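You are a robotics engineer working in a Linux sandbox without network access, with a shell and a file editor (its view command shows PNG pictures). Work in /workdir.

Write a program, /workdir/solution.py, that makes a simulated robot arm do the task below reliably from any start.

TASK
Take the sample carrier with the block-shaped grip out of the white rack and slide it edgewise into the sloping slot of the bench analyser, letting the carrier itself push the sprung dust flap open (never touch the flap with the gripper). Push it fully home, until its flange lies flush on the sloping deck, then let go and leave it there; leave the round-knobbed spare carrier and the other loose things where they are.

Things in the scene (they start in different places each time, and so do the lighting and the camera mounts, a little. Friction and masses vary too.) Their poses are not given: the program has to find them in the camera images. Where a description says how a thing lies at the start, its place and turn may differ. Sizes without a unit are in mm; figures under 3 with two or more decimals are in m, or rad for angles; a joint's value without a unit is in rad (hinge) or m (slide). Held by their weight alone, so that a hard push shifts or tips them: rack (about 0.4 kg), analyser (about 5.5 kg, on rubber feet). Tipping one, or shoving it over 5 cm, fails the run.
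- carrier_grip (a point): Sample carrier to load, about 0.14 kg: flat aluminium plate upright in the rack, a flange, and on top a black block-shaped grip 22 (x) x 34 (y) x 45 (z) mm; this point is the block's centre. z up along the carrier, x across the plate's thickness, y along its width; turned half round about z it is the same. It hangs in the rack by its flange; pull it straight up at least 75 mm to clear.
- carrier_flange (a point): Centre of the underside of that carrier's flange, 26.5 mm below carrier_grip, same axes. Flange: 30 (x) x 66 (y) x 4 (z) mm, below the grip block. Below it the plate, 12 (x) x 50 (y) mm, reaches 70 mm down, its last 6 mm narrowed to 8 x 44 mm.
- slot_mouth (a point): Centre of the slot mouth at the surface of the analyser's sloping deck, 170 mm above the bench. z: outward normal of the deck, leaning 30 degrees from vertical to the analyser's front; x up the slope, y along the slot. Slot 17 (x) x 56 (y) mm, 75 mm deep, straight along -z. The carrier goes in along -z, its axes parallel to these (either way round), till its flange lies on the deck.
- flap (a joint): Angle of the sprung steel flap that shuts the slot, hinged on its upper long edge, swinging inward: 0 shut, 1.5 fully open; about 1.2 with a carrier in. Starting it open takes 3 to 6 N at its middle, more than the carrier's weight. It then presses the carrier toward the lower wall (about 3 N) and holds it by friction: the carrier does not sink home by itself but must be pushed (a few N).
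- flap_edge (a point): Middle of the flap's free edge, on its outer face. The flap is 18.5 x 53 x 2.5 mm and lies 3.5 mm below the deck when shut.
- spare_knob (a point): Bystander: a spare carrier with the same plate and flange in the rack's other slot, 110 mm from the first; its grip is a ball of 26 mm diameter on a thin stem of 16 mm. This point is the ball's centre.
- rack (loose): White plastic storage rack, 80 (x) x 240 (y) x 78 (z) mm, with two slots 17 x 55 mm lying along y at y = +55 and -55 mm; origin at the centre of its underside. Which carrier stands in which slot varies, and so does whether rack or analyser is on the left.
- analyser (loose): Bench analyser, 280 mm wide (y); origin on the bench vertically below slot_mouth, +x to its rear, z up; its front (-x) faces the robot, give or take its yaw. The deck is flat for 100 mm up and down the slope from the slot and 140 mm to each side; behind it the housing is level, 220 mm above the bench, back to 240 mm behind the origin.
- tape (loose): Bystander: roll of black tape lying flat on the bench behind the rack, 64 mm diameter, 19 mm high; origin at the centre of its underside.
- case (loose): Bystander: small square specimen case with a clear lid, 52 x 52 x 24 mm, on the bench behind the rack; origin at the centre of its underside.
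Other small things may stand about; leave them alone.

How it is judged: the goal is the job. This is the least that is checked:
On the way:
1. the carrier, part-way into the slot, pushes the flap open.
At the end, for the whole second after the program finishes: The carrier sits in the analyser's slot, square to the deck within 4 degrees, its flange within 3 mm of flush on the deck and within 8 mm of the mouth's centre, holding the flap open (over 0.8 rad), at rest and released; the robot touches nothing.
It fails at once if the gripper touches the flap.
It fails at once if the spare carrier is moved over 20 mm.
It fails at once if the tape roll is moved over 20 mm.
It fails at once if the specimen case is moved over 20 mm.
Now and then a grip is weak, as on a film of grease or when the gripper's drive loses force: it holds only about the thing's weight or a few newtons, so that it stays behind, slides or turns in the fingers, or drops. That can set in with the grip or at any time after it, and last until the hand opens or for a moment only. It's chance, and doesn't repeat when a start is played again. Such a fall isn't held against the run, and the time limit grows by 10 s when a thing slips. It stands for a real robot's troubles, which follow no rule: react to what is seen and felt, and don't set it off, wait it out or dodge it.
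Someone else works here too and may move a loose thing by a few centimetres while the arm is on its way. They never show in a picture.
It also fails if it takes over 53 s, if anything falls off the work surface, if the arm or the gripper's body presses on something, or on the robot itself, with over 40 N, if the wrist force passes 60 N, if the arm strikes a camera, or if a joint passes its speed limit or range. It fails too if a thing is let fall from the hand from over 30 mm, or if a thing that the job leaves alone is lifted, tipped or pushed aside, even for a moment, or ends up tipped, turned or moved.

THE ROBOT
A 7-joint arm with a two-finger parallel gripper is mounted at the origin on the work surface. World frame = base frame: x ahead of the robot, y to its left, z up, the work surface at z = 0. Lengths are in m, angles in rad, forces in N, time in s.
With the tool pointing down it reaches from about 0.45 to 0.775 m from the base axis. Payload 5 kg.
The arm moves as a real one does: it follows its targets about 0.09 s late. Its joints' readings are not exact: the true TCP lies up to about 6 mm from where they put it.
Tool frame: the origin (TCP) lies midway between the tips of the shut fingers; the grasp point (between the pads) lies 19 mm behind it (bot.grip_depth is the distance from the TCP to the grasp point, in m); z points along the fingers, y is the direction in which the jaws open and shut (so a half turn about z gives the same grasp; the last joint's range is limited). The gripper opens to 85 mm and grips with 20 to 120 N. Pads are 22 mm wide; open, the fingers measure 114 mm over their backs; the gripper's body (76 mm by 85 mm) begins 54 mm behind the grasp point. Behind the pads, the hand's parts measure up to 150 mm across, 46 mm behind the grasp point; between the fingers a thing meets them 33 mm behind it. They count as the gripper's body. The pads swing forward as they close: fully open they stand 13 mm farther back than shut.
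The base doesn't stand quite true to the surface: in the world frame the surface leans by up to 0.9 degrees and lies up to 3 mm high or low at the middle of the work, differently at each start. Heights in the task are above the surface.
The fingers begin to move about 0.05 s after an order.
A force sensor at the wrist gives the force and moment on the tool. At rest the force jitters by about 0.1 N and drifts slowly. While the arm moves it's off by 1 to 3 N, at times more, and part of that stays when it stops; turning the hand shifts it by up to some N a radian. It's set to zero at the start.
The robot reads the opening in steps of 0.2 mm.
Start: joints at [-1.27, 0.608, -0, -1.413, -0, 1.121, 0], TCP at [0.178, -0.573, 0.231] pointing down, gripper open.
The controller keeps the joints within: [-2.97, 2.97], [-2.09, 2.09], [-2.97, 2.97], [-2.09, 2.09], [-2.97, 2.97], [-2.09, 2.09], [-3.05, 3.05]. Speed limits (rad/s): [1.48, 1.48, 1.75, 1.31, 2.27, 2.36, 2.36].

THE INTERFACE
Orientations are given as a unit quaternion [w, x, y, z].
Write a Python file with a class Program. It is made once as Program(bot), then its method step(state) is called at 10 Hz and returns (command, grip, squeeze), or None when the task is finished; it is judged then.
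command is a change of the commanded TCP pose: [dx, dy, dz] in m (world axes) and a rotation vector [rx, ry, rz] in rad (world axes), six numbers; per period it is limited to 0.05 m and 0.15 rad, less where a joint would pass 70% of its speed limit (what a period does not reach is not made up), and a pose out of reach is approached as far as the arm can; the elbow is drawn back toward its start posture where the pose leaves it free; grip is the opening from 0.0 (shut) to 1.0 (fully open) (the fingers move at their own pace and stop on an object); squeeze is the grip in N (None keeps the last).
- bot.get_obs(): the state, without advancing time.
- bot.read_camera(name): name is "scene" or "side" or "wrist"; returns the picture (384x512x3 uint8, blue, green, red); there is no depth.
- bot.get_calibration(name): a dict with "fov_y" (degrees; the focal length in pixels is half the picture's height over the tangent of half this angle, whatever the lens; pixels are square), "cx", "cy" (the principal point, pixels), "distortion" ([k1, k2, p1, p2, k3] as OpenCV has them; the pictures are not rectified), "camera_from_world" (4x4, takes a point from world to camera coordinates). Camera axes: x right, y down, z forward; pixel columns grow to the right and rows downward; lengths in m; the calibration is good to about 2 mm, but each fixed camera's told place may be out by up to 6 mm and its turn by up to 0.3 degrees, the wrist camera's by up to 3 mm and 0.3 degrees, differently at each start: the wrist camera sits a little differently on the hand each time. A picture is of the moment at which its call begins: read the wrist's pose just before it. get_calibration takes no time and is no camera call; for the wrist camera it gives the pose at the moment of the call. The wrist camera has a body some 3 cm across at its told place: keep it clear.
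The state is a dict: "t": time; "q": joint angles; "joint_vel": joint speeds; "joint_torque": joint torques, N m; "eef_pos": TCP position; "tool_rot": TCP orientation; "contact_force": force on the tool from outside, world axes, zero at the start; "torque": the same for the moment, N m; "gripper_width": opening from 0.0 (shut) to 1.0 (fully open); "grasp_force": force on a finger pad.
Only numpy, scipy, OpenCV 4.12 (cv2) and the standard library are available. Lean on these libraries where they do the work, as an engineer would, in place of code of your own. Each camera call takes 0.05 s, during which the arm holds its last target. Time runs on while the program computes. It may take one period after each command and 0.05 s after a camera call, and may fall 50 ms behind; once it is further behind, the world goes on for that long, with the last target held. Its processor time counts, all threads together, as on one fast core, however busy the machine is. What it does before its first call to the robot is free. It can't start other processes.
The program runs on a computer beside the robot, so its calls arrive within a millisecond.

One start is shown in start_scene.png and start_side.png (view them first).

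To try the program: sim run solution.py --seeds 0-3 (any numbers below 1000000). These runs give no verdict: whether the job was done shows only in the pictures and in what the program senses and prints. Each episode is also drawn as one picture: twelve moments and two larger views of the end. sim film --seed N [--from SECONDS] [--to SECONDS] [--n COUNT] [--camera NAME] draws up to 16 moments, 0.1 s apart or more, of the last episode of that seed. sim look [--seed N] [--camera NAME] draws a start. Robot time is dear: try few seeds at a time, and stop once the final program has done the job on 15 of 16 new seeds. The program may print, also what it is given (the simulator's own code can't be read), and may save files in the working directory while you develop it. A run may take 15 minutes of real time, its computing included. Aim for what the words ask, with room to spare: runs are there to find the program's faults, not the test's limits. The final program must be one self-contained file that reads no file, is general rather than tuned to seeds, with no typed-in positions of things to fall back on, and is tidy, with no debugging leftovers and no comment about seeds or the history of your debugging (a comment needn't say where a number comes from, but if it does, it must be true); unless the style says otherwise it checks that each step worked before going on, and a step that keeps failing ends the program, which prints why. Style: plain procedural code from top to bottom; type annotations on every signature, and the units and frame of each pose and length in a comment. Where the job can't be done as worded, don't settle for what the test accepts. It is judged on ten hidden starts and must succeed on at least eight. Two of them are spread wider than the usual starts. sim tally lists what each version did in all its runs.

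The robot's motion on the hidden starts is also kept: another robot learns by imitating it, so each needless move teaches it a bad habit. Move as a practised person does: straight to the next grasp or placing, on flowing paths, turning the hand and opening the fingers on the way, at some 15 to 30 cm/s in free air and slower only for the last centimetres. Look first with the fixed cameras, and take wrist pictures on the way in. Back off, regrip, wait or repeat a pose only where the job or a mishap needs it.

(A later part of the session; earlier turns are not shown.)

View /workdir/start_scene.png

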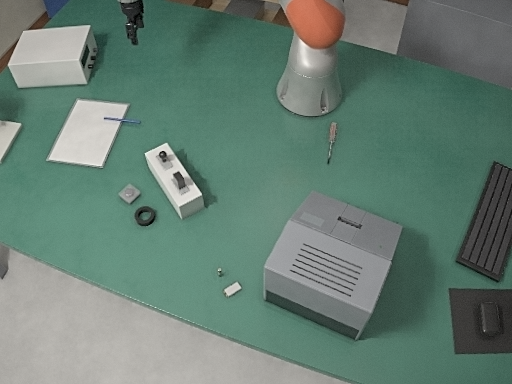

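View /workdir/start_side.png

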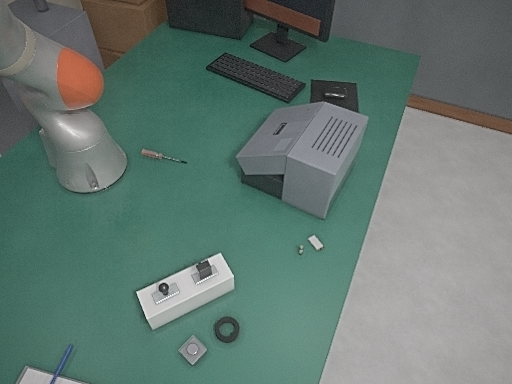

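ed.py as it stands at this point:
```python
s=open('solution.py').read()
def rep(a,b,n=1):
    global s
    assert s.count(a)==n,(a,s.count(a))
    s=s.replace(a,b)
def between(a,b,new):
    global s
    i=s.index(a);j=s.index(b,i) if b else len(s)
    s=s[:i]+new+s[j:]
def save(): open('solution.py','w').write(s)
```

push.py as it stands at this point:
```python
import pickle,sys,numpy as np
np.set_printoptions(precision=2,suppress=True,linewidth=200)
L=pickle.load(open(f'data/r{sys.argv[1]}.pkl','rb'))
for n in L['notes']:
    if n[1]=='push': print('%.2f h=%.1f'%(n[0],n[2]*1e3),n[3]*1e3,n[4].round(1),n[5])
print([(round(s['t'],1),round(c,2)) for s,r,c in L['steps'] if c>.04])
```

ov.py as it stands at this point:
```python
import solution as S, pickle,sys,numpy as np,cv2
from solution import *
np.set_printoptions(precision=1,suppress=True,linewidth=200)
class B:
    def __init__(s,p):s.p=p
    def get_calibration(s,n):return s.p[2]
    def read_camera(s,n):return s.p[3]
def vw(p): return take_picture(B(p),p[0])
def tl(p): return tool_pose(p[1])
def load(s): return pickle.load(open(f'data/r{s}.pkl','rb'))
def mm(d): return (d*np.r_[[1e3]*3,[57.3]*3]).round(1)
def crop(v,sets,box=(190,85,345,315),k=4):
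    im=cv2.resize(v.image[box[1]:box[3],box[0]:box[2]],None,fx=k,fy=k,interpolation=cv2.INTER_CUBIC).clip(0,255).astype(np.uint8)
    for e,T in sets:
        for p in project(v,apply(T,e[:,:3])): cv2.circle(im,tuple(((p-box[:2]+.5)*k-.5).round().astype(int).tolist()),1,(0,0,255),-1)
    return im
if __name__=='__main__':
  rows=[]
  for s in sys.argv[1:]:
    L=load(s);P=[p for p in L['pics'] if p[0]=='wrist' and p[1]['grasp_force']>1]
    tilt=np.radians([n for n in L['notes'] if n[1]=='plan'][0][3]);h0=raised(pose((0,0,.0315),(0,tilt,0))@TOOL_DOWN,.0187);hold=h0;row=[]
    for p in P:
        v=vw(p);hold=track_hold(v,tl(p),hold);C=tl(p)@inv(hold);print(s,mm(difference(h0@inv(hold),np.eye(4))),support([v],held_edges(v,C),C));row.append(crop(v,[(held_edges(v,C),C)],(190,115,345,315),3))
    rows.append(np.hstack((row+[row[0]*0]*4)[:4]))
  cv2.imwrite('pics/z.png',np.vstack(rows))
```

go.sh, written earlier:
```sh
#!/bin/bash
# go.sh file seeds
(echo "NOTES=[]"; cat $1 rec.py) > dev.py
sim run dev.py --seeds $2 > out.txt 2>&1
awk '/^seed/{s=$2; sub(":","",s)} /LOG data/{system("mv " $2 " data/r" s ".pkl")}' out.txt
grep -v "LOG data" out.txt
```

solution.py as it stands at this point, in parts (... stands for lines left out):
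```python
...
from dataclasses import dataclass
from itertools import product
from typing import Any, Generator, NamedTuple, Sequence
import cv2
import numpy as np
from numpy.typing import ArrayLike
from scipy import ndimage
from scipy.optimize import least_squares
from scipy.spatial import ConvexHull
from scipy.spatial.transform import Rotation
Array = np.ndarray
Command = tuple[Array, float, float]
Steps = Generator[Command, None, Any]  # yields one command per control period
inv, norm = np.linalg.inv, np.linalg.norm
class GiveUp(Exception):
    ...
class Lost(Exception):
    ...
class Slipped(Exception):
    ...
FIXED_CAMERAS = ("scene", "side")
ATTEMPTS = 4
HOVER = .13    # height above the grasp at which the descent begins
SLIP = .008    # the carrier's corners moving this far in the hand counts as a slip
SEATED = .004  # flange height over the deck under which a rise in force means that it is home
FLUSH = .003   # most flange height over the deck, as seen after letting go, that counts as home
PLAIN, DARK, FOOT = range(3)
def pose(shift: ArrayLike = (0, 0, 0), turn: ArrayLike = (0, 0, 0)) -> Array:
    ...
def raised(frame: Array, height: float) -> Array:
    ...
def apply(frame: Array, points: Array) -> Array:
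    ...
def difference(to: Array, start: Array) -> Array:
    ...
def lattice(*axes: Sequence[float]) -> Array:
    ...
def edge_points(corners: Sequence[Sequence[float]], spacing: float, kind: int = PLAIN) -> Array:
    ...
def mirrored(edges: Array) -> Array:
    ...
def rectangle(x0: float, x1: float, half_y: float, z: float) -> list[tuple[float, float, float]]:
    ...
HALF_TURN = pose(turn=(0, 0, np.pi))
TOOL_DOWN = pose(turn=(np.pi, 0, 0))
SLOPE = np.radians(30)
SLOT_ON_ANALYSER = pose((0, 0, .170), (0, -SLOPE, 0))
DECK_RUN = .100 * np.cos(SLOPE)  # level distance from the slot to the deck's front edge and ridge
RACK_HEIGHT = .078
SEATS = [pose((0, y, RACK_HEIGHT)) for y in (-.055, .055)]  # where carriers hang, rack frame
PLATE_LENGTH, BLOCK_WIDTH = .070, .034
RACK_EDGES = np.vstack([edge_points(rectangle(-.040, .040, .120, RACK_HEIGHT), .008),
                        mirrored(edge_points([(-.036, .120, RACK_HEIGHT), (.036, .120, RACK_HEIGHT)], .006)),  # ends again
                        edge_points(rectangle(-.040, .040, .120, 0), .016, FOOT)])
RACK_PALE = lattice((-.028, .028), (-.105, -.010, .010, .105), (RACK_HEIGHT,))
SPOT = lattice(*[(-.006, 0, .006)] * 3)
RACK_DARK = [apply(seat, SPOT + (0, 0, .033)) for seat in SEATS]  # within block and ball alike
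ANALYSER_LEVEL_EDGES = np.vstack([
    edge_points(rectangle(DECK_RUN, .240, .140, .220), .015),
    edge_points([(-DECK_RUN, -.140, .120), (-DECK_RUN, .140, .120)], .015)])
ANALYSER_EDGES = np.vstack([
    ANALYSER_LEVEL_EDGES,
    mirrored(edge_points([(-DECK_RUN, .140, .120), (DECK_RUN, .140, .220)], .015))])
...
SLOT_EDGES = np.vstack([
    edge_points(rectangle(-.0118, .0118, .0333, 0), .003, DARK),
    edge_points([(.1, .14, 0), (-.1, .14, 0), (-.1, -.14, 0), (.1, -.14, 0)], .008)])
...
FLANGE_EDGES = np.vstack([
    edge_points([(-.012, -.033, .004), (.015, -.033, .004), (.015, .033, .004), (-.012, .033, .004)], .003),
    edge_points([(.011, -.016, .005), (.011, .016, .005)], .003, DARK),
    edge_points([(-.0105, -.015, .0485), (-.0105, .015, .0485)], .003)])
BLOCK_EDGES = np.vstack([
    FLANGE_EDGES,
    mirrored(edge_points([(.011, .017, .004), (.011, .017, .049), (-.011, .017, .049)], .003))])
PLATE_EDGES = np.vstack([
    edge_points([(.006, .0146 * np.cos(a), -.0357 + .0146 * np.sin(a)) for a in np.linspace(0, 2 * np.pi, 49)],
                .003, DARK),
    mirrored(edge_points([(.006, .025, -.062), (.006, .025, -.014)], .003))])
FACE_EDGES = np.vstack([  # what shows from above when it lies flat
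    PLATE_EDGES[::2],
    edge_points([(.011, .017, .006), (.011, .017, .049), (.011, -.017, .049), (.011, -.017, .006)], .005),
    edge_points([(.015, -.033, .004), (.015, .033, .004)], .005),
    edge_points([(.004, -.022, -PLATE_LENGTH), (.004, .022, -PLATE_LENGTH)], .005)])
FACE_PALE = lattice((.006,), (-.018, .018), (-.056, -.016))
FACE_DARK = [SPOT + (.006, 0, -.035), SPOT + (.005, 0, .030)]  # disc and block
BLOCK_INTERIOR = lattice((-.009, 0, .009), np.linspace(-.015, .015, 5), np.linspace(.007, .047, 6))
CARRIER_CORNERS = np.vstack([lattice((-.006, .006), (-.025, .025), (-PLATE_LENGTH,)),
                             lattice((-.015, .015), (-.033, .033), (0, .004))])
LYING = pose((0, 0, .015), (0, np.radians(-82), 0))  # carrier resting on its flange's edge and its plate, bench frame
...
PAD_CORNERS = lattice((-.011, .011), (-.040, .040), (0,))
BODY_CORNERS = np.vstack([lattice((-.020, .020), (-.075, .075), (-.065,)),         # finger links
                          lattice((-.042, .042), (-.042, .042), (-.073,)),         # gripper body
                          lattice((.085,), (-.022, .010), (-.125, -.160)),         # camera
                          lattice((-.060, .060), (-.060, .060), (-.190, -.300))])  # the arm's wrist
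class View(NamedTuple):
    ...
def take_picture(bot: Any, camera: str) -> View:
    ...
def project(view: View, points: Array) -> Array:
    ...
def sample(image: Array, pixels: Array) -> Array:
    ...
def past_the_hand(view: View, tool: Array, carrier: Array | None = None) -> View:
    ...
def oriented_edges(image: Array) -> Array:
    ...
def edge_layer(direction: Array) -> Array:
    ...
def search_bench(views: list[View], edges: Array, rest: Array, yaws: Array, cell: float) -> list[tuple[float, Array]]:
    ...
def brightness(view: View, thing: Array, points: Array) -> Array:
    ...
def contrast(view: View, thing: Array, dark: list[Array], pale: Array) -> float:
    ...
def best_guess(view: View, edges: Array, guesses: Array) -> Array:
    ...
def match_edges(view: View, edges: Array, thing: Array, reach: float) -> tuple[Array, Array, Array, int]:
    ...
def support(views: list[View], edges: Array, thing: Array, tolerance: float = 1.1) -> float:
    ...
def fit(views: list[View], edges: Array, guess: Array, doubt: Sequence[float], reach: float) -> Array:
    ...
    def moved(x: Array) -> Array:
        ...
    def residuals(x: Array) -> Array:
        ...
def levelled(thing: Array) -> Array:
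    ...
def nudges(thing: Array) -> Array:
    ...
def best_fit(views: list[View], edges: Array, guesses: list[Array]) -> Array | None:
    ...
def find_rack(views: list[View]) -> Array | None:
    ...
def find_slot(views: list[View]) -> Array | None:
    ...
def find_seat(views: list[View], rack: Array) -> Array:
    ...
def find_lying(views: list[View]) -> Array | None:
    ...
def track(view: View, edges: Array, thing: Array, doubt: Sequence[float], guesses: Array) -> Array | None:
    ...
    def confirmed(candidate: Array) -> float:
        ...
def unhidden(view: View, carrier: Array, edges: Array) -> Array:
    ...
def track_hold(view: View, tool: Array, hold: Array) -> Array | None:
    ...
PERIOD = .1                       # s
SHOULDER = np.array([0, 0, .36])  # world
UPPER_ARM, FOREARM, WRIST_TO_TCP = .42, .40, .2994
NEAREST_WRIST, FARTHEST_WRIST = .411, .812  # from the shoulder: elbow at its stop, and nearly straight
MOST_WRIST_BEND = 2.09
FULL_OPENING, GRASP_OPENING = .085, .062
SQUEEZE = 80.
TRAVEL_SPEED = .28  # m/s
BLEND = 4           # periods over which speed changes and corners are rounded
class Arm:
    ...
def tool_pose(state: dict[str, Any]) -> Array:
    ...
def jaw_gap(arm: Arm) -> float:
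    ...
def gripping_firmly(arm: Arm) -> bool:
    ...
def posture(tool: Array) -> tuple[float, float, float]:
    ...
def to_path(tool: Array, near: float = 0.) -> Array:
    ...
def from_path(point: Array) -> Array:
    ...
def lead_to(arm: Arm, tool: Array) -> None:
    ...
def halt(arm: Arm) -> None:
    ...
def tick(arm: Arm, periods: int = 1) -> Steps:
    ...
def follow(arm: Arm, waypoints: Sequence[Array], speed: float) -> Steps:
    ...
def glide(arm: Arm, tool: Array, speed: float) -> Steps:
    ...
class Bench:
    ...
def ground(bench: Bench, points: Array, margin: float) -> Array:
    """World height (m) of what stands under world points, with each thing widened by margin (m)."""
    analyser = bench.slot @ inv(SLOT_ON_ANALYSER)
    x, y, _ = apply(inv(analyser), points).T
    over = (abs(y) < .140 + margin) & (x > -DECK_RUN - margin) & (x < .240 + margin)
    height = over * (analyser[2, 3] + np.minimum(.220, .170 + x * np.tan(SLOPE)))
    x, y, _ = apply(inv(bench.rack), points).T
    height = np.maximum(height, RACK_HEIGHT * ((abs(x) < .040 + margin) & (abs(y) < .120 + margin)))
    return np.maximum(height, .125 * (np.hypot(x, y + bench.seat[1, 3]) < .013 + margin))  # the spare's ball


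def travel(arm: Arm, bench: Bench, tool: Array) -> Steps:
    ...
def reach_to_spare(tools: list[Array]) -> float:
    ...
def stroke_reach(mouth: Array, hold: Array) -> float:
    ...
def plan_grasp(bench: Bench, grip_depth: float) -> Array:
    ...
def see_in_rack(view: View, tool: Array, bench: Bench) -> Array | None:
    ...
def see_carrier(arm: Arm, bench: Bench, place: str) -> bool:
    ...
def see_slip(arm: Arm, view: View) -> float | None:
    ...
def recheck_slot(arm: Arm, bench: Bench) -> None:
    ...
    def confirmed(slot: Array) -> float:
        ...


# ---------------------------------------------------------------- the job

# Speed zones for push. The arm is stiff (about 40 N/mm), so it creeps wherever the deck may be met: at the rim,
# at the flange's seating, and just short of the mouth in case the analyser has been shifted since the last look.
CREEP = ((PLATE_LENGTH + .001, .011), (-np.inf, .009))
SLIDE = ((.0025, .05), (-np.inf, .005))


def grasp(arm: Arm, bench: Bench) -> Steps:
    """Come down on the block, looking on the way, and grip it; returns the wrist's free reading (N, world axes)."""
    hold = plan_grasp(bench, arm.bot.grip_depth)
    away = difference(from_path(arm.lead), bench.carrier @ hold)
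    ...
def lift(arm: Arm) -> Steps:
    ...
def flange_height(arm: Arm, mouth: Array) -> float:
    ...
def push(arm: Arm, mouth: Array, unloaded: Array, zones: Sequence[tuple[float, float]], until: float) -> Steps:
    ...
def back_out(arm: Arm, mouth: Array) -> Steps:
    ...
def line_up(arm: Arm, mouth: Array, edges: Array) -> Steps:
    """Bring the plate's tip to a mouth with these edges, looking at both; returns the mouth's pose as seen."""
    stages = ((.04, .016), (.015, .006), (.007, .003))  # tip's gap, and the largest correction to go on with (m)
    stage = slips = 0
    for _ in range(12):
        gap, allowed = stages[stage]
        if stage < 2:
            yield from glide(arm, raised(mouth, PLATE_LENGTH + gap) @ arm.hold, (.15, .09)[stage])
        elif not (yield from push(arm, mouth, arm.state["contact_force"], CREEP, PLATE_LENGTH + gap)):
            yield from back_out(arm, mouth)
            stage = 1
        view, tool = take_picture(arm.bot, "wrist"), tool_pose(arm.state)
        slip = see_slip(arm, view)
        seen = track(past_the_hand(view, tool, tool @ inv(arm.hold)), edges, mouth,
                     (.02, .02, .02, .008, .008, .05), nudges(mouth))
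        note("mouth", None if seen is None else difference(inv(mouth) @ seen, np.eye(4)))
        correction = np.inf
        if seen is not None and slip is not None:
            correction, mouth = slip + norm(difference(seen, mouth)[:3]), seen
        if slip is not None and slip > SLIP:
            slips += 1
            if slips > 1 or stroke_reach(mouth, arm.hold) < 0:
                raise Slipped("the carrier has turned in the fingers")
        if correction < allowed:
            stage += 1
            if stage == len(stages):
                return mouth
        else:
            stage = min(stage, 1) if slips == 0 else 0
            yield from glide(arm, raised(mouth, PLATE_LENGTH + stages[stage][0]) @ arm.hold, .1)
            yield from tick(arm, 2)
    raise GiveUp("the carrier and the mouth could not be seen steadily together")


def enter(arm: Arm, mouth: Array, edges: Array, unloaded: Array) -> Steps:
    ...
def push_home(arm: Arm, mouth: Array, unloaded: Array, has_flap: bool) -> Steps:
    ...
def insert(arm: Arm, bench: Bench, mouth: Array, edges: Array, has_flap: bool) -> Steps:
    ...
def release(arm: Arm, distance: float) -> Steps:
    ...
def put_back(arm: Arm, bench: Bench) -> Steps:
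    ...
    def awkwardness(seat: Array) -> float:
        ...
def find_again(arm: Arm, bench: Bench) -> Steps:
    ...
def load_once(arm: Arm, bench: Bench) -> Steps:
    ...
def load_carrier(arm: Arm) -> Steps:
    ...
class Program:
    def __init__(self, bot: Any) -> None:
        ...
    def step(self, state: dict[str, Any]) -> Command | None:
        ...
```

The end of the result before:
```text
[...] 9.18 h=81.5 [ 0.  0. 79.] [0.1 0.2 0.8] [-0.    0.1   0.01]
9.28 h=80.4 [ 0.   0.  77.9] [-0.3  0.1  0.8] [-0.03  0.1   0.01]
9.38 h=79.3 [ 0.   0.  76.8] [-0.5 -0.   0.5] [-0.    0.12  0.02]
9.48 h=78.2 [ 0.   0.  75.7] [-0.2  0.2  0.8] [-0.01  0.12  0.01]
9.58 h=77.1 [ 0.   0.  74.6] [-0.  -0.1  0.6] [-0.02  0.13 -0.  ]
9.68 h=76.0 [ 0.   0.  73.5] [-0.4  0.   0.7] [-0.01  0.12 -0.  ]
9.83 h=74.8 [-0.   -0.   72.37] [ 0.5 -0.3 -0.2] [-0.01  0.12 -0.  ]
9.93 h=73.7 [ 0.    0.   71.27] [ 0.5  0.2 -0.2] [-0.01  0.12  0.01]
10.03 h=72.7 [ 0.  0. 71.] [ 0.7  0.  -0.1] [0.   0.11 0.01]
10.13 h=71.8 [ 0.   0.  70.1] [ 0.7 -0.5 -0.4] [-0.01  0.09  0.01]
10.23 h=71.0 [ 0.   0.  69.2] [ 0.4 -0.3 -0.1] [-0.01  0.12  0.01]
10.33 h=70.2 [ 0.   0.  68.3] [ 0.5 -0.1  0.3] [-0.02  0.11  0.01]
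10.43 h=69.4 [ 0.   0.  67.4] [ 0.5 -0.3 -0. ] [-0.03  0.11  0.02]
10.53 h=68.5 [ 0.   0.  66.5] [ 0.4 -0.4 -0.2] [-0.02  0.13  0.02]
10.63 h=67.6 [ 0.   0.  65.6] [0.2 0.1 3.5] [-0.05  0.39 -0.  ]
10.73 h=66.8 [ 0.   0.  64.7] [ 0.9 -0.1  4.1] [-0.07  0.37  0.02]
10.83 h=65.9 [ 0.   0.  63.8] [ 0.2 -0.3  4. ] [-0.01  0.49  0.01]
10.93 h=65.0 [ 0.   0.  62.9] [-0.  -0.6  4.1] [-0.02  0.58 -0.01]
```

```bash
cd /workdir; grep -A32 "^seed 23: " out.txt | grep -vE "see|plan"; grep -A24 "^seed 102: " out.txt | tail -14
```

```text
  peaks (forces smoothed over 0.04 s; joint_speed as a share of its limit): {'wrist_N': 13.77, 'joint_speed': 0.38}; upsets: ['analyser was moved 27 mm at 7.5 s']
  printed:
    4.62 hold [-0.1 -1.4 -0.1 -0.2 -0.5  0. ]
    6.87 hold [-3.5  0.2 -3.6 -0.1  3.5 -0. ]
    6.87 mouth [ 7.4 -5.7  2.3 -0.7 -0.3 -0.1]
    7.22 hold [ 0.3  0.   0.3 -0.   0.2  0. ]
    7.22 mouth [ 0.3 -0.4  0.7 -0.2 -0.1 -0.1]
    7.47 hold [ 0.1 -0.   0.1  0.   0.   0. ]
    7.47 mouth [ 0.1  0.3 -0.2  0.  -0.1 -0.1]
    8.52 hold [ 0.   0.1  0.  -0.  -0.1  0. ]
    8.52 mouth [14.6 21.6 -7.9 -0.   0.4  0.2]
    9.12 hold [-0.1 -0.1 -0.1  0.   0.  -0. ]
    9.12 mouth [-0.3 -0.1 -0.   0.  -0.2 -0.1]
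    9.38 hold [ 0.  0.  0.  0. -0.  0.]
    9.38 mouth [-0.  -0.1  0.2 -0.  -0.1 -0.1]
    10.43 hold [ 0.2  0.1  0.1 -0.2  0.1  0. ]
    10.43 mouth [ 0.4  0.3  0.3 -0.1  0.2  0. ]
    12.18 hold [-0.3 -0.  -0.1 -0.1  0.1  0. ]
    12.18 outline 1.0
    14.93 final [-3.8 -0.7 -0.4  0.2  0.2  0.3]
    The carrier is home.
    LOG data/run_1799221736069236581.pkl
  peaks (forces smoothed over 0.04 s; joint_speed as a share of its limit): {'wrist_N': 14.0, 'joint_speed': 0.41}; upsets: ['analyser was moved 32 mm at 9.5 s']
  printed:
    7.15 mouth [ 0.3 -0.3 -0.3  0.   0.   0.1]
    8.20 hold [ 0.2  0.   0.1 -0.1  0.   0. ]
    8.20 mouth [ 0.3  0.3  0.4  0.   0.2 -0.1]
    9.05 hold [ 0.  -0.   0.  -0.   0.1  0.1]
    9.05 mouth [ -4.8 -25.4   2.1  -0.1  -0.1  -0. ]
    9.69 hold [-0.1 -0.  -0.1  0.  -0.1  0. ]
    9.69 mouth [-0.1 -0.1 -0.2 -0.  -0.   0. ]
    9.94 hold [-0. -0. -0.  0.  0.  0.]
    9.94 mouth [ 0.1  0.1  0.   0.  -0.  -0. ]
    10.99 hold [ 0.2  0.1  0.1 -0.1  0.1  0. ]
    10.99 mouth [0.1 0.3 0.2 0.1 0.3 0. ]
    12.74 hold [-0.1  0.  -0.  -0.1  0.2  0. ]
    12.74 outline 1.0
    15.59 see slot [-114.7  410.    91.8   -2.7  -30.   -11.7]
```

```bash
cd /workdir; python3 - <<'E'
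from ed import *
rep("SLIDE = ((.0025, .05)","SLIDE = ((PLATE_LENGTH - .0105, .009), (.0025, .05)")
rep(".170 + x * np.tan(SLOPE)",".170 + (x + margin) * np.tan(SLOPE)")
rep("""        if slip is not None and slip > SLIP:
            slips += 1
""","""        if slip is not None and slip > SLIP:
            stage, slips = 0, slips + 1
""")
rep("""        if correction < allowed:
""","""        if correction < allowed:
""")
rep("stage = min(stage, 1) if slips == 0 else 0","stage = min(stage, 1)")
save()
E
cp solution.py d6.py; cat >> d6.py <<'E'
_ph,_k=push_home,[]
def push_home(arm,mouth,unloaded,has_flap):
    _k.append(1)
    if len(_k)>1: yield from _ph(arm,mouth,unloaded,has_flap)
    else:
        yield from push(arm,mouth,unloaded,SLIDE,.04);halt(arm)
E
./go.sh d6.py 111 | tail -14; python3 - <<'E'
from ov import *
L=load(111);S=[x[0] for x in L['steps']]
print([int(norm(b['eef_pos']-a['eef_pos'])/(b['t']-a['t'])*1e2) for a,b in zip(S,S[1:])])
E
cat solution.py
```

```text
    4.21 hold [-0.4 -1.5 -0.1  0.1  0.3  0.1]
    6.76 hold [-0.8  0.1 -0.5 -0.1 -0.6  0.1]
    6.76 mouth [-0.7 -2.8  3.3 -0.7  0.   0.4]
    7.01 hold [-0.  -0.  -0.  -0.1 -0.1 -0. ]
    7.01 mouth [ 0.4 -0.1  0.7 -0.4 -0.1 -0.2]
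    7.96 hold [-0.1  0.  -0.  -0.1 -0.   0. ]
    7.96 mouth [ 0.3  0.3  0.2 -0.  -0.2 -0. ]
    9.71 hold [-0.1 -0.   0.  -0.   0.2  0. ]
    9.71 outline 1.0
    11.26 see slot [239.3 499.6  87.8  -7.7 -29.7 -26.9]
    11.26 final [-3.7  1.5 -0.7  0.4  0.1  0.1]
    The carrier is home.
seed 111 drawn, picture: /workdir/pics/film_102_111.png
1 run
[0, 8, 15, 22, 27, 28, 28, 28, 28, 28, 28, 28, 28, 28, 28, 27, 25, 14, 14, 10, 15, 14, 9, 10, 10, 8, 6, 4, 2, 0, 0, 4, 8, 12, 14, 15, 10, 14, 16, 19, 23, 27, 27, 27, 27, 27, 27, 27, 27, 27, 27, 27, 27, 27, 27, 27, 27, 27, 27, 27, 23, 12, 11, 6, 7, 5, 3, 1, 1, 1, 1, 1, 0, 1, 1, 1, 1, 0, 0, 0, 0, 0, 0, 0, 0, 0, 0, 0, 0, 0, 2, 3, 4, 4, 5, 2, 1, 1, 4, 8, 12, 13, 10, 6]
"""Take the block-gripped sample carrier from the rack and load it into the analyser's sloping slot.

Lengths are in m, angles in rad, forces in N. A pose is a 4x4 matrix that takes points from the
named thing's frame to the world (robot base) frame, unless its comment names another frame.
  rack, analyser: as the task gives them (origin on the bench, z up).
  slot:    origin at the centre of the mouth, z out of the deck, x up the slope.
  carrier: origin under the flange's centre, z toward the block, +x the face the wrist camera sees.
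  tool:    origin at the TCP, z along the fingers, y along the jaws, wrist camera on the +x side.
A "hold" is the tool's pose in the carrier's frame. The jaws close across the block's 34 mm width
with the hand tilted about the jaw axis: the elbow cannot fold enough to line the hand up with a
nearby slot, and the tilt also shows the wrist camera the plate and the slot together.
"""
from dataclasses import dataclass
from itertools import product
from typing import Any, Generator, NamedTuple, Sequence

import cv2
import numpy as np
from numpy.typing import ArrayLike
from scipy import ndimage
from scipy.optimize import least_squares
from scipy.spatial import ConvexHull
from scipy.spatial.transform import Rotation

Array = np.ndarray
Command = tuple[Array, float, float]
Steps = Generator[Command, None, Any]  # yields one command per control period
inv, norm = np.linalg.inv, np.linalg.norm


class GiveUp(Exception):
    """The job cannot go on; the message says why."""


class Lost(Exception):
    """The carrier is not in the hand."""


class Slipped(Exception):
    """The carrier is still in the hand, but has to be gripped afresh."""


FIXED_CAMERAS = ("scene", "side")
ATTEMPTS = 4
HOVER = .13    # height above the grasp at which the descent begins
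SLIP = .008    # the carrier's corners moving this far in the hand counts as a slip
SEATED = .004  # flange height over the deck under which a rise in force means that it is home
FLUSH = .003   # most flange height over the deck, as seen after letting go, that counts as home


# ---------------------------------------------------------------- geometry

# Kinds of edge: of any shading; darker on its left; or the foot of a wall, seen only from its right.
PLAIN, DARK, FOOT = range(3)


def pose(shift: ArrayLike = (0, 0, 0), turn: ArrayLike = (0, 0, 0)) -> Array:
    """Pose from a translation (m) and a rotation vector (rad) in the parent frame; rows give a stack of poses."""
    result = np.zeros(np.broadcast(shift, turn).shape[:-1] + (4, 4))
    result[..., :3, :3] = Rotation.from_rotvec(turn).as_matrix()
    result[..., :3, 3] = shift
    result[..., 3, 3] = 1
    return result


def raised(frame: Array, height: float) -> Array:
    """The frame moved by height (m) along its own z axis."""
    return frame @ pose((0, 0, height))


def apply(frame: Array, points: Array) -> Array:
    """Points (..., 3; m) taken from the frame to its parent."""
    return points @ frame[:3, :3].T + frame[:3, 3]


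def difference(to: Array, start: Array) -> Array:
    """Translation (m) and rotation vector (rad) from one pose to another, in the parent's axes."""
    turn = Rotation.from_matrix(to[:3, :3] @ start[:3, :3].T).as_rotvec()
    return np.r_[to[:3, 3] - start[:3, 3], turn]


def lattice(*axes: Sequence[float]) -> Array:
    """Every combination of the given coordinates, one per row."""
    return np.array(list(product(*axes)), float)


def edge_points(corners: Sequence[Sequence[float]], spacing: float, kind: int = PLAIN) -> Array:
    """Rows of (point, tangent, kind) along a polyline (m, the thing's frame)."""
    rows = []
    for a, b in zip(np.array(corners[:-1], float), np.array(corners[1:], float)):
        count = max(1, round(norm(b - a) / spacing))
        rows += [[*(a + (b - a) * (i + .5) / count), *((b - a) / norm(b - a)), kind] for i in range(count)]
    return np.array(rows)


def mirrored(edges: Array) -> Array:
    """The edges and their mirror images across y = 0."""
    return np.vstack([edges, edges * (1, -1, 1, -1, 1, -1, 1)])


def rectangle(x0: float, x1: float, half_y: float, z: float) -> list[tuple[float, float, float]]:
    """Closed anticlockwise outline (m) at height z."""
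    return [(x0, -half_y, z), (x1, -half_y, z), (x1, half_y, z), (x0, half_y, z), (x0, -half_y, z)]


# ---------------------------------------------------------------- the things (m, each in its own frame)

HALF_TURN = pose(turn=(0, 0, np.pi))
TOOL_DOWN = pose(turn=(np.pi, 0, 0))
SLOPE = np.radians(30)
SLOT_ON_ANALYSER = pose((0, 0, .170), (0, -SLOPE, 0))
DECK_RUN = .100 * np.cos(SLOPE)  # level distance from the slot to the deck's front edge and ridge
RACK_HEIGHT = .078
SEATS = [pose((0, y, RACK_HEIGHT)) for y in (-.055, .055)]  # where carriers hang, rack frame
PLATE_LENGTH, BLOCK_WIDTH = .070, .034

RACK_EDGES = np.vstack([edge_points(rectangle(-.040, .040, .120, RACK_HEIGHT), .008),
                        mirrored(edge_points([(-.036, .120, RACK_HEIGHT), (.036, .120, RACK_HEIGHT)], .006)),  # ends again
                        edge_points(rectangle(-.040, .040, .120, 0), .016, FOOT)])
RACK_PALE = lattice((-.028, .028), (-.105, -.010, .010, .105), (RACK_HEIGHT,))
SPOT = lattice(*[(-.006, 0, .006)] * 3)
RACK_DARK = [apply(seat, SPOT + (0, 0, .033)) for seat in SEATS]  # within block and ball alike
ANALYSER_LEVEL_EDGES = np.vstack([
    edge_points(rectangle(DECK_RUN, .240, .140, .220), .015),
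    edge_points([(-DECK_RUN, -.140, .120), (-DECK_RUN, .140, .120)], .015)])
ANALYSER_EDGES = np.vstack([
    ANALYSER_LEVEL_EDGES,
    mirrored(edge_points([(-DECK_RUN, .140, .120), (DECK_RUN, .140, .220)], .015))])

# Slot frame. The size of the mouth's dark surround was measured in wrist pictures.
SLOT_EDGES = np.vstack([
    edge_points(rectangle(-.0118, .0118, .0333, 0), .003, DARK),
    edge_points([(.1, .14, 0), (-.1, .14, 0), (-.1, -.14, 0), (.1, -.14, 0)], .008)])

# Carrier frame. The dark disc on the plate was measured in wrist pictures.
FLANGE_EDGES = np.vstack([
    edge_points([(-.012, -.033, .004), (.015, -.033, .004), (.015, .033, .004), (-.012, .033, .004)], .003),
    edge_points([(.011, -.016, .005), (.011, .016, .005)], .003, DARK),
    edge_points([(-.0105, -.015, .0485), (-.0105, .015, .0485)], .003)])
BLOCK_EDGES = np.vstack([
    FLANGE_EDGES,
    mirrored(edge_points([(.011, .017, .004), (.011, .017, .049), (-.011, .017, .049)], .003))])
PLATE_EDGES = np.vstack([
    edge_points([(.006, .0146 * np.cos(a), -.0357 + .0146 * np.sin(a)) for a in np.linspace(0, 2 * np.pi, 49)],
                .003, DARK),
    mirrored(edge_points([(.006, .025, -.062), (.006, .025, -.014)], .003))])
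FACE_EDGES = np.vstack([  # what shows from above when it lies flat
    PLATE_EDGES[::2],
    edge_points([(.011, .017, .006), (.011, .017, .049), (.011, -.017, .049), (.011, -.017, .006)], .005),
    edge_points([(.015, -.033, .004), (.015, .033, .004)], .005),
    edge_points([(.004, -.022, -PLATE_LENGTH), (.004, .022, -PLATE_LENGTH)], .005)])
FACE_PALE = lattice((.006,), (-.018, .018), (-.056, -.016))
FACE_DARK = [SPOT + (.006, 0, -.035), SPOT + (.005, 0, .030)]  # disc and block
BLOCK_INTERIOR = lattice((-.009, 0, .009), np.linspace(-.015, .015, 5), np.linspace(.007, .047, 6))
CARRIER_CORNERS = np.vstack([lattice((-.006, .006), (-.025, .025), (-PLATE_LENGTH,)),
                             lattice((-.015, .015), (-.033, .033), (0, .004))])
LYING = pose((0, 0, .015), (0, np.radians(-82), 0))  # carrier resting on its flange's edge and its plate, bench frame

# Tool frame.
PAD_CORNERS = lattice((-.011, .011), (-.040, .040), (0,))
BODY_CORNERS = np.vstack([lattice((-.020, .020), (-.075, .075), (-.065,)),         # finger links
                          lattice((-.042, .042), (-.042, .042), (-.073,)),         # gripper body
                          lattice((.085,), (-.022, .010), (-.125, -.160)),         # camera
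                          lattice((-.060, .060), (-.060, .060), (-.190, -.300))])  # the arm's wrist


# ---------------------------------------------------------------- vision

class View(NamedTuple):
    image: Array       # float32 BGR
    hidden: Array      # nonzero where the hand or its load covers the scene
    focal: float       # pixels
    centre: Array      # pixels
    distortion: Array  # OpenCV's k1, k2, p1, p2, k3
    from_world: Array  # takes world points (m) to the camera frame


def take_picture(bot: Any, camera: str) -> View:
    calibration = bot.get_calibration(camera)
    image = bot.read_camera(camera).astype(np.float32)
    focal = image.shape[0] / 2 / np.tan(np.radians(calibration["fov_y"]) / 2)
    return View(image, np.zeros(image.shape[:2], np.uint8), focal,
                np.array([calibration["cx"], calibration["cy"]]),
                np.array(calibration["distortion"]), np.array(calibration["camera_from_world"]))


def project(view: View, points: Array) -> Array:
    """Pixels of world points (..., 3; m). cv2.projectPoints is too slow for whole grids."""
    seen = apply(view.from_world, points)
    x, y = np.moveaxis(seen[..., :2] / np.maximum(seen[..., 2:], 1e-3), -1, 0)
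    k1, k2, p1, p2, k3 = view.distortion
    r2 = np.minimum(x * x + y * y, 1.3)  # the lens model folds back far outside the picture
    scale = 1 + r2 * (k1 + r2 * (k2 + r2 * k3)) + 2 * (p1 * y + p2 * x)
    return np.stack([x * scale + p2 * r2, y * scale + p1 * r2], -1) * view.focal + view.centre


def sample(image: Array, pixels: Array) -> Array:
    return cv2.remap(image, pixels.astype(np.float32), None, cv2.INTER_LINEAR, borderMode=cv2.BORDER_REPLICATE)


def past_the_hand(view: View, tool: Array, carrier: Array | None = None) -> View:
    """The wrist view with the fingers, and the carrier if one is held, marked as hiding the scene."""
    hidden = view.hidden.copy()
    hidden[int(project(view, apply(tool, np.array([.015, 0, 0])))[1]):] = 1
    if carrier is not None:
        outline = cv2.convexHull(project(view, apply(carrier, CARRIER_CORNERS)).astype(np.int32))
        cv2.fillConvexPoly(hidden, outline, 1)
        cv2.polylines(hidden, [outline], True, 1, 8)
    return view._replace(hidden=hidden)


def oriented_edges(image: Array) -> Array:
    """Edge strength (0 to 1) in 12 layers; layer k holds edges k * 15 degrees from the row axis."""
    shade = np.log(image + 20)
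    gx, gy = cv2.Sobel(shade, -1, 1, 0, scale=1 / 8), cv2.Sobel(shade, -1, 0, 1, scale=1 / 8)
    xx, yy, xy = (cv2.transform(term, np.ones((1, 3))) for term in (gx * gx, gy * gy, gx * gy))
    weight = 1 / (xx + yy + .05 ** 2)
    cosine, sine = (yy - xx) * weight, -2 * xy * weight
    return np.array([np.maximum(cosine * np.cos(a) + sine * np.sin(a), 0) ** 2
                     for a in np.arange(12, dtype=np.float32) * np.pi / 6])


def edge_layer(direction: Array) -> Array:
    """Layer of oriented_edges for (column, row) directions."""
    return np.round(np.arctan2(direction[..., 1], direction[..., 0]) * 12 / np.pi).astype(int) % 12


def search_bench(views: list[View], edges: Array, rest: Array, yaws: Array, cell: float) -> list[tuple[float, Array]]:
    """Scores and poses, best first, of a thing anywhere on the bench, from edges that are nearly level.

    rest is its pose at the world's origin with no yaw. The views are rectified to top-down grids
    (cell in m), one per edge height, so that trying a position is just shifting those grids.
    """
    points, tangents = apply(rest, edges[:, :3]), edges[:, 3:6] @ rest[:3, :3].T
    xs, ys = np.arange(0, 1.15, cell), np.arange(-.9, .9, cell)
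    border = int(norm(points[:, :2], axis=1).max() / cell) + 2
    heights = points[:, 2].round(2)
    maps = {}
    for height in set(heights):
        grid = np.stack(np.broadcast_arrays(xs, ys[:, None], points[heights == height, 2].mean()), -1)
        maps[height] = sum(oriented_edges(sample(cv2.GaussianBlur(v.image, (0, 0), .7), project(v, grid)))
                           for v in views)
    rows, columns = len(ys) - 2 * border, len(xs) - 2 * border
    scores = np.zeros((len(yaws), rows, columns), np.float32)
    for score, yaw in zip(scores, yaws):
        turn = pose(turn=(0, 0, yaw))
        cells = np.round(apply(turn, points)[:, :2] / cell).astype(int) + border
        for (i, j), layer, height in zip(cells, edge_layer(apply(turn, tangents)), heights):
            score += maps[height][layer, j:j + rows, i:i + columns]
    best = scores.max(0)
    peaks = sorted(np.argwhere(best == cv2.dilate(best, np.ones((9, 9)))), key=lambda p: -best[tuple(p)])
    return [(best[j, i], pose((xs[i + border], ys[j + border], 0), (0, 0, yaws[scores[:, j, i].argmax()])) @ rest)
            for j, i in peaks[:60]]


def brightness(view: View, thing: Array, points: Array) -> Array:
    """Green level of the picture at points (m) of the thing's frame."""
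    return sample(view.image, project(view, apply(thing, points[None])))[0, :, 1]


def contrast(view: View, thing: Array, dark: list[Array], pale: Array) -> float:
    """How much darker (0 to 1) the lightest of the thing's dark spots looks than its pale points."""
    lightest = max(np.percentile(brightness(view, thing, spot), 30) for spot in dark)
    return max(0., 1 - lightest / (np.percentile(brightness(view, thing, pale), 30) + 1))


def best_guess(view: View, edges: Array, guesses: Array) -> Array:
    """The pose in a stack of guesses whose edges lie closest to like-oriented edges in the picture."""
    layers = oriented_edges(cv2.pyrDown(view.image)) * (view.hidden[::2, ::2] == 0)
    layers = ndimage.gaussian_filter(ndimage.maximum_filter(layers, (1, 3, 3)), (0, 1, 1))
    layers = np.pad(layers, ((0, 0), (1, 1), (1, 1)))
    turns = guesses[:, :3, :3].transpose(0, 2, 1)
    points = edges[::2, :3] @ turns + guesses[:, None, :3, 3]
    pixels = project(view, points)
    along = project(view, points + .001 * edges[::2, 3:6] @ turns) - pixels
    cells = np.clip(np.round(pixels / 2) + 1, 0, np.array(layers.shape[:0:-1]) - 1).astype(int)
    return guesses[layers[edge_layer(along), cells[..., 1], cells[..., 0]].sum(1).argmax()]
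< truncated lines 293-645 >
...t]
    return fits[best]


def see_carrier(arm: Arm, bench: Bench, place: str) -> bool:
    """Look with the wrist camera for the carrier at rest in a place, and note its pose if it is there."""
    view = take_picture(arm.bot, "wrist")
    if place == "rack":
        seen = see_in_rack(view, tool_pose(arm.state), bench)
    elif place == "slot":
        home = bench.slot @ pose((-.0025, 0, 0))  # the flap presses it to the lower wall
        guesses = home @ pose(lattice((0,), (-.003, 0, .003), np.arange(0, PLATE_LENGTH, .002)))
        seen = track(view, BLOCK_EDGES, home, (.003, .003, .003, .01, .02, .03), guesses)
    else:
        seen = track(view, unhidden(view, bench.carrier, FACE_EDGES), bench.carrier,
                     (.004, .01, .01, .1, .01, .01), nudges(bench.carrier))
    note("see", place, None if seen is None else difference(inv(bench.carrier) @ seen, np.eye(4)))
    if seen is not None:
        bench.carrier, bench.place = seen, place
    return seen is not None


def see_slip(arm: Arm, view: View) -> float | None:
    """Update the hold from a wrist view; how far (m) the carrier has moved in the hand, None if it is unseen."""
    hold = track_hold(view, tool_pose(arm.state), arm.hold)
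    note("hold", None if hold is None else difference(arm.hold @ inv(hold), np.eye(4)))
    if hold is None:
        return None
    moved = apply(inv(hold), CARRIER_CORNERS) - apply(inv(arm.hold), CARRIER_CORNERS)
    arm.hold = hold
    return norm(moved, axis=1).max()


def recheck_slot(arm: Arm, bench: Bench) -> None:
    """Find the analyser anew with the fixed cameras if it is no longer where it was."""
    def confirmed(slot: Array) -> float:
        return support(views, ANALYSER_EDGES, slot @ inv(SLOT_ON_ANALYSER))

    views = [take_picture(arm.bot, camera) for camera in FIXED_CAMERAS]
    if confirmed(bench.slot) < .45:
        slot = find_slot(views)
        if slot is not None and confirmed(slot) > confirmed(bench.slot) + .1:
            bench.slot = slot


# ---------------------------------------------------------------- the job

# Speed zones for push. The arm is stiff (about 40 N/mm), so it creeps wherever the deck may be met: at the rim,
# at the flange's seating, and just short of the mouth in case the analyser has been shifted since the last look.
CREEP = ((PLATE_LENGTH + .001, .011), (-np.inf, .009))
SLIDE = ((PLATE_LENGTH - .0105, .009), (.0025, .05), (-np.inf, .005))


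def grasp(arm: Arm, bench: Bench) -> Steps:
    """Come down on the block, looking on the way, and grip it; returns the wrist's free reading (N, world axes)."""
    hold = plan_grasp(bench, arm.bot.grip_depth)
    away = difference(from_path(arm.lead), bench.carrier @ hold)
    if norm(away[:2]) > .05 or norm(away[3:]) > .7:
        yield from travel(arm, bench, pose((0, 0, HOVER)) @ bench.carrier @ hold)
        away[2] = HOVER
    for height, speed in ((.10, .2), (.055, .16), (.025, .12)):  # m above the grasp, m/s
        if height > max(away[2], .06):
            continue
        for _ in range(4):
            aim = bench.carrier
            yield from glide(arm, pose((0, 0, height)) @ aim @ hold, speed)
            if see_carrier(arm, bench, bench.place) and norm(difference(bench.carrier, aim)[:2]) < .2 * height:
                break
            yield from tick(arm)
        else:
            raise Lost("the carrier is not where it was expected")
    yield from glide(arm, bench.carrier @ hold, .08)
    yield from tick(arm, BLEND - 1)
    unloaded, arm.opening = arm.state["contact_force"], 0.
    yield from tick(arm)
    if bench.place != "slot":
        recheck_slot(arm, bench)
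    for _ in range(6):
        if gripping_firmly(arm):
            break
        yield from tick(arm)
    if abs(jaw_gap(arm) - BLOCK_WIDTH) > .004 or not gripping_firmly(arm):
        raise Lost("the fingers have no firm grip on the block")
    if stroke_reach(bench.slot, hold) < -.003:
        raise Lost("the analyser has been moved out of this grasp's reach")
    arm.hold = hold
    return unloaded


def lift(arm: Arm) -> Steps:
    """Draw the carrier straight up and check that it came along."""
    yield from glide(arm, pose((0, 0, .105)) @ from_path(arm.lead), .15)
    slip = see_slip(arm, take_picture(arm.bot, "wrist"))
    if slip is None:
        yield from tick(arm, BLEND)
        slip = see_slip(arm, take_picture(arm.bot, "wrist"))
    if slip is None or slip > SLIP or not gripping_firmly(arm):
        raise Slipped("the grip gave way as the carrier was lifted")


def flange_height(arm: Arm, mouth: Array) -> float:
    """Height (m) of the held carrier's flange over a mouth."""
    return (inv(mouth) @ tool_pose(arm.state) @ inv(arm.hold))[2, 3]


def push(arm: Arm, mouth: Array, unloaded: Array, zones: Sequence[tuple[float, float]], until: float) -> Steps:
    """Push along a mouth's axis, yielding sideways; returns whether the flange got down to until (m) unresisted.

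    unloaded is the wrist's reading (N, world axes) in free air; zones give (down to this flange height in m, m/s).
    """
    flange = (inv(mouth) @ from_path(arm.lead) @ inv(arm.hold))[:3, 3]  # mouth frame
    flange[:2] *= flange[2] < PLATE_LENGTH  # centred while the tip is outside
    drag = 0.  # N
    while flange_height(arm, mouth) > until:
        end, speed = next(zone for zone in zones if flange[2] > zone[0])
        flange[2] = max(flange[2] - speed * PERIOD, end)
        lead_to(arm, mouth @ pose(flange) @ arm.hold)
        yield from tick(arm)
        force = mouth[:3, :3].T @ (arm.state["contact_force"] - unloaded)
        height = flange_height(arm, mouth)
        note("push", height, flange.copy(), force, mouth[:3, :3].T @ arm.state["torque"])
        at_the_flap = SEATED < height < PLATE_LENGTH - .001
        if force[2] > (11 if at_the_flap else drag + 7):
            halt(arm)
            return False
        if at_the_flap:
            drag = max(force[2], 0.)
        flange[:2] += 2e-5 * (force[:2] - np.clip(force[:2], -4, 4))  # m/N, beyond the flap's own push
    return True


def back_out(arm: Arm, mouth: Array) -> Steps:
    """Withdraw the carrier from contact with a mouth, straight along its axis."""
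    halt(arm)
    lead_to(arm, pose(.025 * mouth[:3, 2]) @ tool_pose(arm.state))
    yield from tick(arm, BLEND)


def line_up(arm: Arm, mouth: Array, edges: Array) -> Steps:
    """Bring the plate's tip to a mouth with these edges, looking at both; returns the mouth's pose as seen."""
    stages = ((.04, .016), (.015, .006), (.007, .003))  # tip's gap, and the largest correction to go on with (m)
    stage = slips = 0
    for _ in range(12):
        gap, allowed = stages[stage]
        if stage < 2:
            yield from glide(arm, raised(mouth, PLATE_LENGTH + gap) @ arm.hold, (.15, .09)[stage])
        elif not (yield from push(arm, mouth, arm.state["contact_force"], CREEP, PLATE_LENGTH + gap)):
            yield from back_out(arm, mouth)
            stage = 1
        view, tool = take_picture(arm.bot, "wrist"), tool_pose(arm.state)
        slip = see_slip(arm, view)
        seen = track(past_the_hand(view, tool, tool @ inv(arm.hold)), edges, mouth,
                     (.02, .02, .02, .008, .008, .05), nudges(mouth))
        note("mouth", None if seen is None else difference(inv(mouth) @ seen, np.eye(4)))
        correction = np.inf
        if seen is not None and slip is not None:
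            correction, mouth = slip + norm(difference(seen, mouth)[:3]), seen
        if slip is not None and slip > SLIP:
            stage, slips = 0, slips + 1
            if slips > 1 or stroke_reach(mouth, arm.hold) < 0:
                raise Slipped("the carrier has turned in the fingers")
        if correction < allowed:
            stage += 1
            if stage == len(stages):
                return mouth
        else:
            stage = min(stage, 1)
            yield from glide(arm, raised(mouth, PLATE_LENGTH + stages[stage][0]) @ arm.hold, .1)
            yield from tick(arm, 2)
    raise GiveUp("the carrier and the mouth could not be seen steadily together")


def enter(arm: Arm, mouth: Array, edges: Array, unloaded: Array) -> Steps:
    """Creep in until the plate's shoulders are past the rim; backs out and returns False if they are not.

    They may catch on the rim, or the mouth may have been moved at the last moment. In a weak grip
    the flap swings a shoulder onto the rim, which shows as movement in the fingers.
    """
    hold, gave_way = arm.hold, False
    if (yield from push(arm, mouth, unloaded, CREEP, PLATE_LENGTH - .009)):
        view, tool = take_picture(arm.bot, "wrist"), tool_pose(arm.state)
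        slip = see_slip(arm, view)
        gave_way = slip is None or slip > .002
        in_place = support([past_the_hand(view, tool, tool @ inv(hold))], edges[edges[:, 6] != DARK], mouth, 2.5)
        note("outline", in_place)
        if not gave_way and in_place > .6:
            arm.hold = hold
            return True
    yield from back_out(arm, mouth)
    if gave_way:
        raise Slipped("the carrier gave way in the fingers at the mouth")
    return False


def push_home(arm: Arm, mouth: Array, unloaded: Array, has_flap: bool) -> Steps:
    """Slide the entered carrier on until it stops.

    If the flap's drag slides it back in the fingers, their tips push on the flange, so the stroke
    may then go on until they near the deck.
    """
    deepest = -apply(arm.hold, PAD_CORNERS)[:, 2].min() if has_flap else -.003  # flange height, m
    yield from push(arm, mouth, unloaded, SLIDE, deepest)
    halt(arm)


def insert(arm: Arm, bench: Bench, mouth: Array, edges: Array, has_flap: bool) -> Steps:
    """Carry the carrier to a mouth with these edges and push it in; returns the mouth's pose as seen."""
    if norm((inv(mouth) @ from_path(arm.lead) @ inv(arm.hold))[:2, 3]) > .03:
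        yield from travel(arm, bench, raised(mouth, PLATE_LENGTH + .06) @ arm.hold)
    for _ in range(3):
        mouth = yield from line_up(arm, mouth, edges)
        if stroke_reach(mouth, arm.hold) < -.003:
            raise Slipped("the mouth is out of reach with this hold")
        if has_flap and not gripping_firmly(arm):
            raise Slipped("the grip is too weak to open the flap")
        unloaded = arm.state["contact_force"]
        if (yield from enter(arm, mouth, edges, unloaded)):
            yield from push_home(arm, mouth, unloaded, has_flap)
            return mouth
    raise GiveUp("the carrier keeps catching on the rim of the mouth")


def release(arm: Arm, distance: float) -> Steps:
    """Open the fingers and draw the hand back along them by distance (m)."""
    arm.hold, arm.opening = None, GRASP_OPENING
    for _ in range(8):
        yield from tick(arm)
        if jaw_gap(arm) > BLOCK_WIDTH + .008:
            break
    else:
        raise GiveUp("the fingers do not open")
    yield from glide(arm, raised(from_path(arm.lead), -distance), .15)
    yield from tick(arm, BLEND - 1)


def put_back(arm: Arm, bench: Bench) -> Steps:
    """Stand the carrier in the rack again, so that it can be gripped afresh."""
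    def awkwardness(seat: Array) -> float:
        twist = to_path(bench.rack @ seat @ arm.hold)[3] - arm.lead[3]
        return .003 * abs(twist) - min(stroke_reach(bench.rack @ seat, arm.hold), .01)

    seat = min(bench.seat, bench.seat @ HALF_TURN, key=awkwardness)
    outline = RACK_EDGES.copy()  # seat frame
    outline[:, :3] += inv(seat)[:3, 3]
    edges = np.vstack([edge_points(rectangle(-.0085, .0085, .0275, 0), .003, DARK), outline])
    for _ in range(3):
        try:
            bench.carrier = yield from insert(arm, bench, bench.rack @ seat, edges, has_flap=False)
        except Slipped:
            continue
        bench.place = "rack"
        yield from release(arm, .04)
        return
    raise GiveUp("the carrier keeps slipping and cannot be stood in the rack again")


def find_again(arm: Arm, bench: Bench) -> Steps:
    """Open the hand and look for the carrier: close by in the rack or the slot, else on the bench."""
    halt(arm)
    yield from release(arm, .03)
    for place, mouth in (("rack", bench.rack @ bench.seat), ("slot", bench.slot)):
        if norm(difference(tool_pose(arm.state), mouth)[:3]) < .2 and see_carrier(arm, bench, place):
            return
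    yield from follow(arm, [np.r_[arm.lead[:2], max(arm.lead[2], .33), arm.lead[3], 0, 0]], TRAVEL_SPEED)
    yield from tick(arm, BLEND + 1)
    views = [take_picture(arm.bot, camera) for camera in ("wrist", *FIXED_CAMERAS)]
    carrier = find_lying(views)
    if carrier is not None:
        bench.carrier, bench.place = carrier, "bench"
    elif not see_carrier(arm, bench, "rack"):
        raise GiveUp("the carrier is not to be seen in the rack, in the slot or flat on the bench")


def load_once(arm: Arm, bench: Bench) -> Steps:
    """Take the carrier from where it rests and push it home; returns whether it is then seen flush."""
    unloaded = yield from grasp(arm, bench)
    if bench.place == "slot":
        yield from push_home(arm, bench.slot, unloaded, has_flap=True)
    else:
        try:
            yield from lift(arm)
            bench.slot = yield from insert(arm, bench, bench.slot, SLOT_EDGES, has_flap=True)
        except Slipped as reason:
            print(f"Gripping afresh: {reason}.")
            yield from put_back(arm, bench)
            return False
    yield from release(arm, .06)
    if not see_carrier(arm, bench, "slot"):
        raise Lost("the carrier is not in the slot")
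    note("final", difference(inv(bench.slot) @ bench.carrier, np.eye(4)))
    return (inv(bench.slot) @ bench.carrier)[2, 3] < FLUSH


def load_carrier(arm: Arm) -> Steps:
    """The whole job."""
    views = [take_picture(arm.bot, camera) for camera in FIXED_CAMERAS]
    rack, slot = find_rack(views), find_slot(views)
    if rack is None or slot is None:
        raise GiveUp(f"the fixed cameras do not show the {'rack' if rack is None else 'analyser'}")
    seat = find_seat(views, rack)
    bench = Bench(rack, seat, slot, rack @ seat, "rack")
    for _ in range(ATTEMPTS):
        try:
            if (yield from load_once(arm, bench)):
                print("The carrier is home.")
                return
        except Lost as reason:
            print(f"Looking for the carrier: {reason}.")
            yield from find_again(arm, bench)
    raise GiveUp(f"the carrier is still not home after {ATTEMPTS} grasps")


class Program:
    def __init__(self, bot: Any) -> None:
        state = bot.get_obs()
        tool = tool_pose(state)
        lead = to_path(tool)
        self.arm = Arm(bot, state, tool, lead, np.tile(lead, (BLEND, 1)), np.zeros((2, 6)))
        self.job = load_carrier(self.arm)

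    def step(self, state: dict[str, Any]) -> Command | None:
        self.arm.state = state
        try:
            return next(self.job, None)
        except GiveUp as reason:
            print(f"Stopped: {reason}.")
            return None
```

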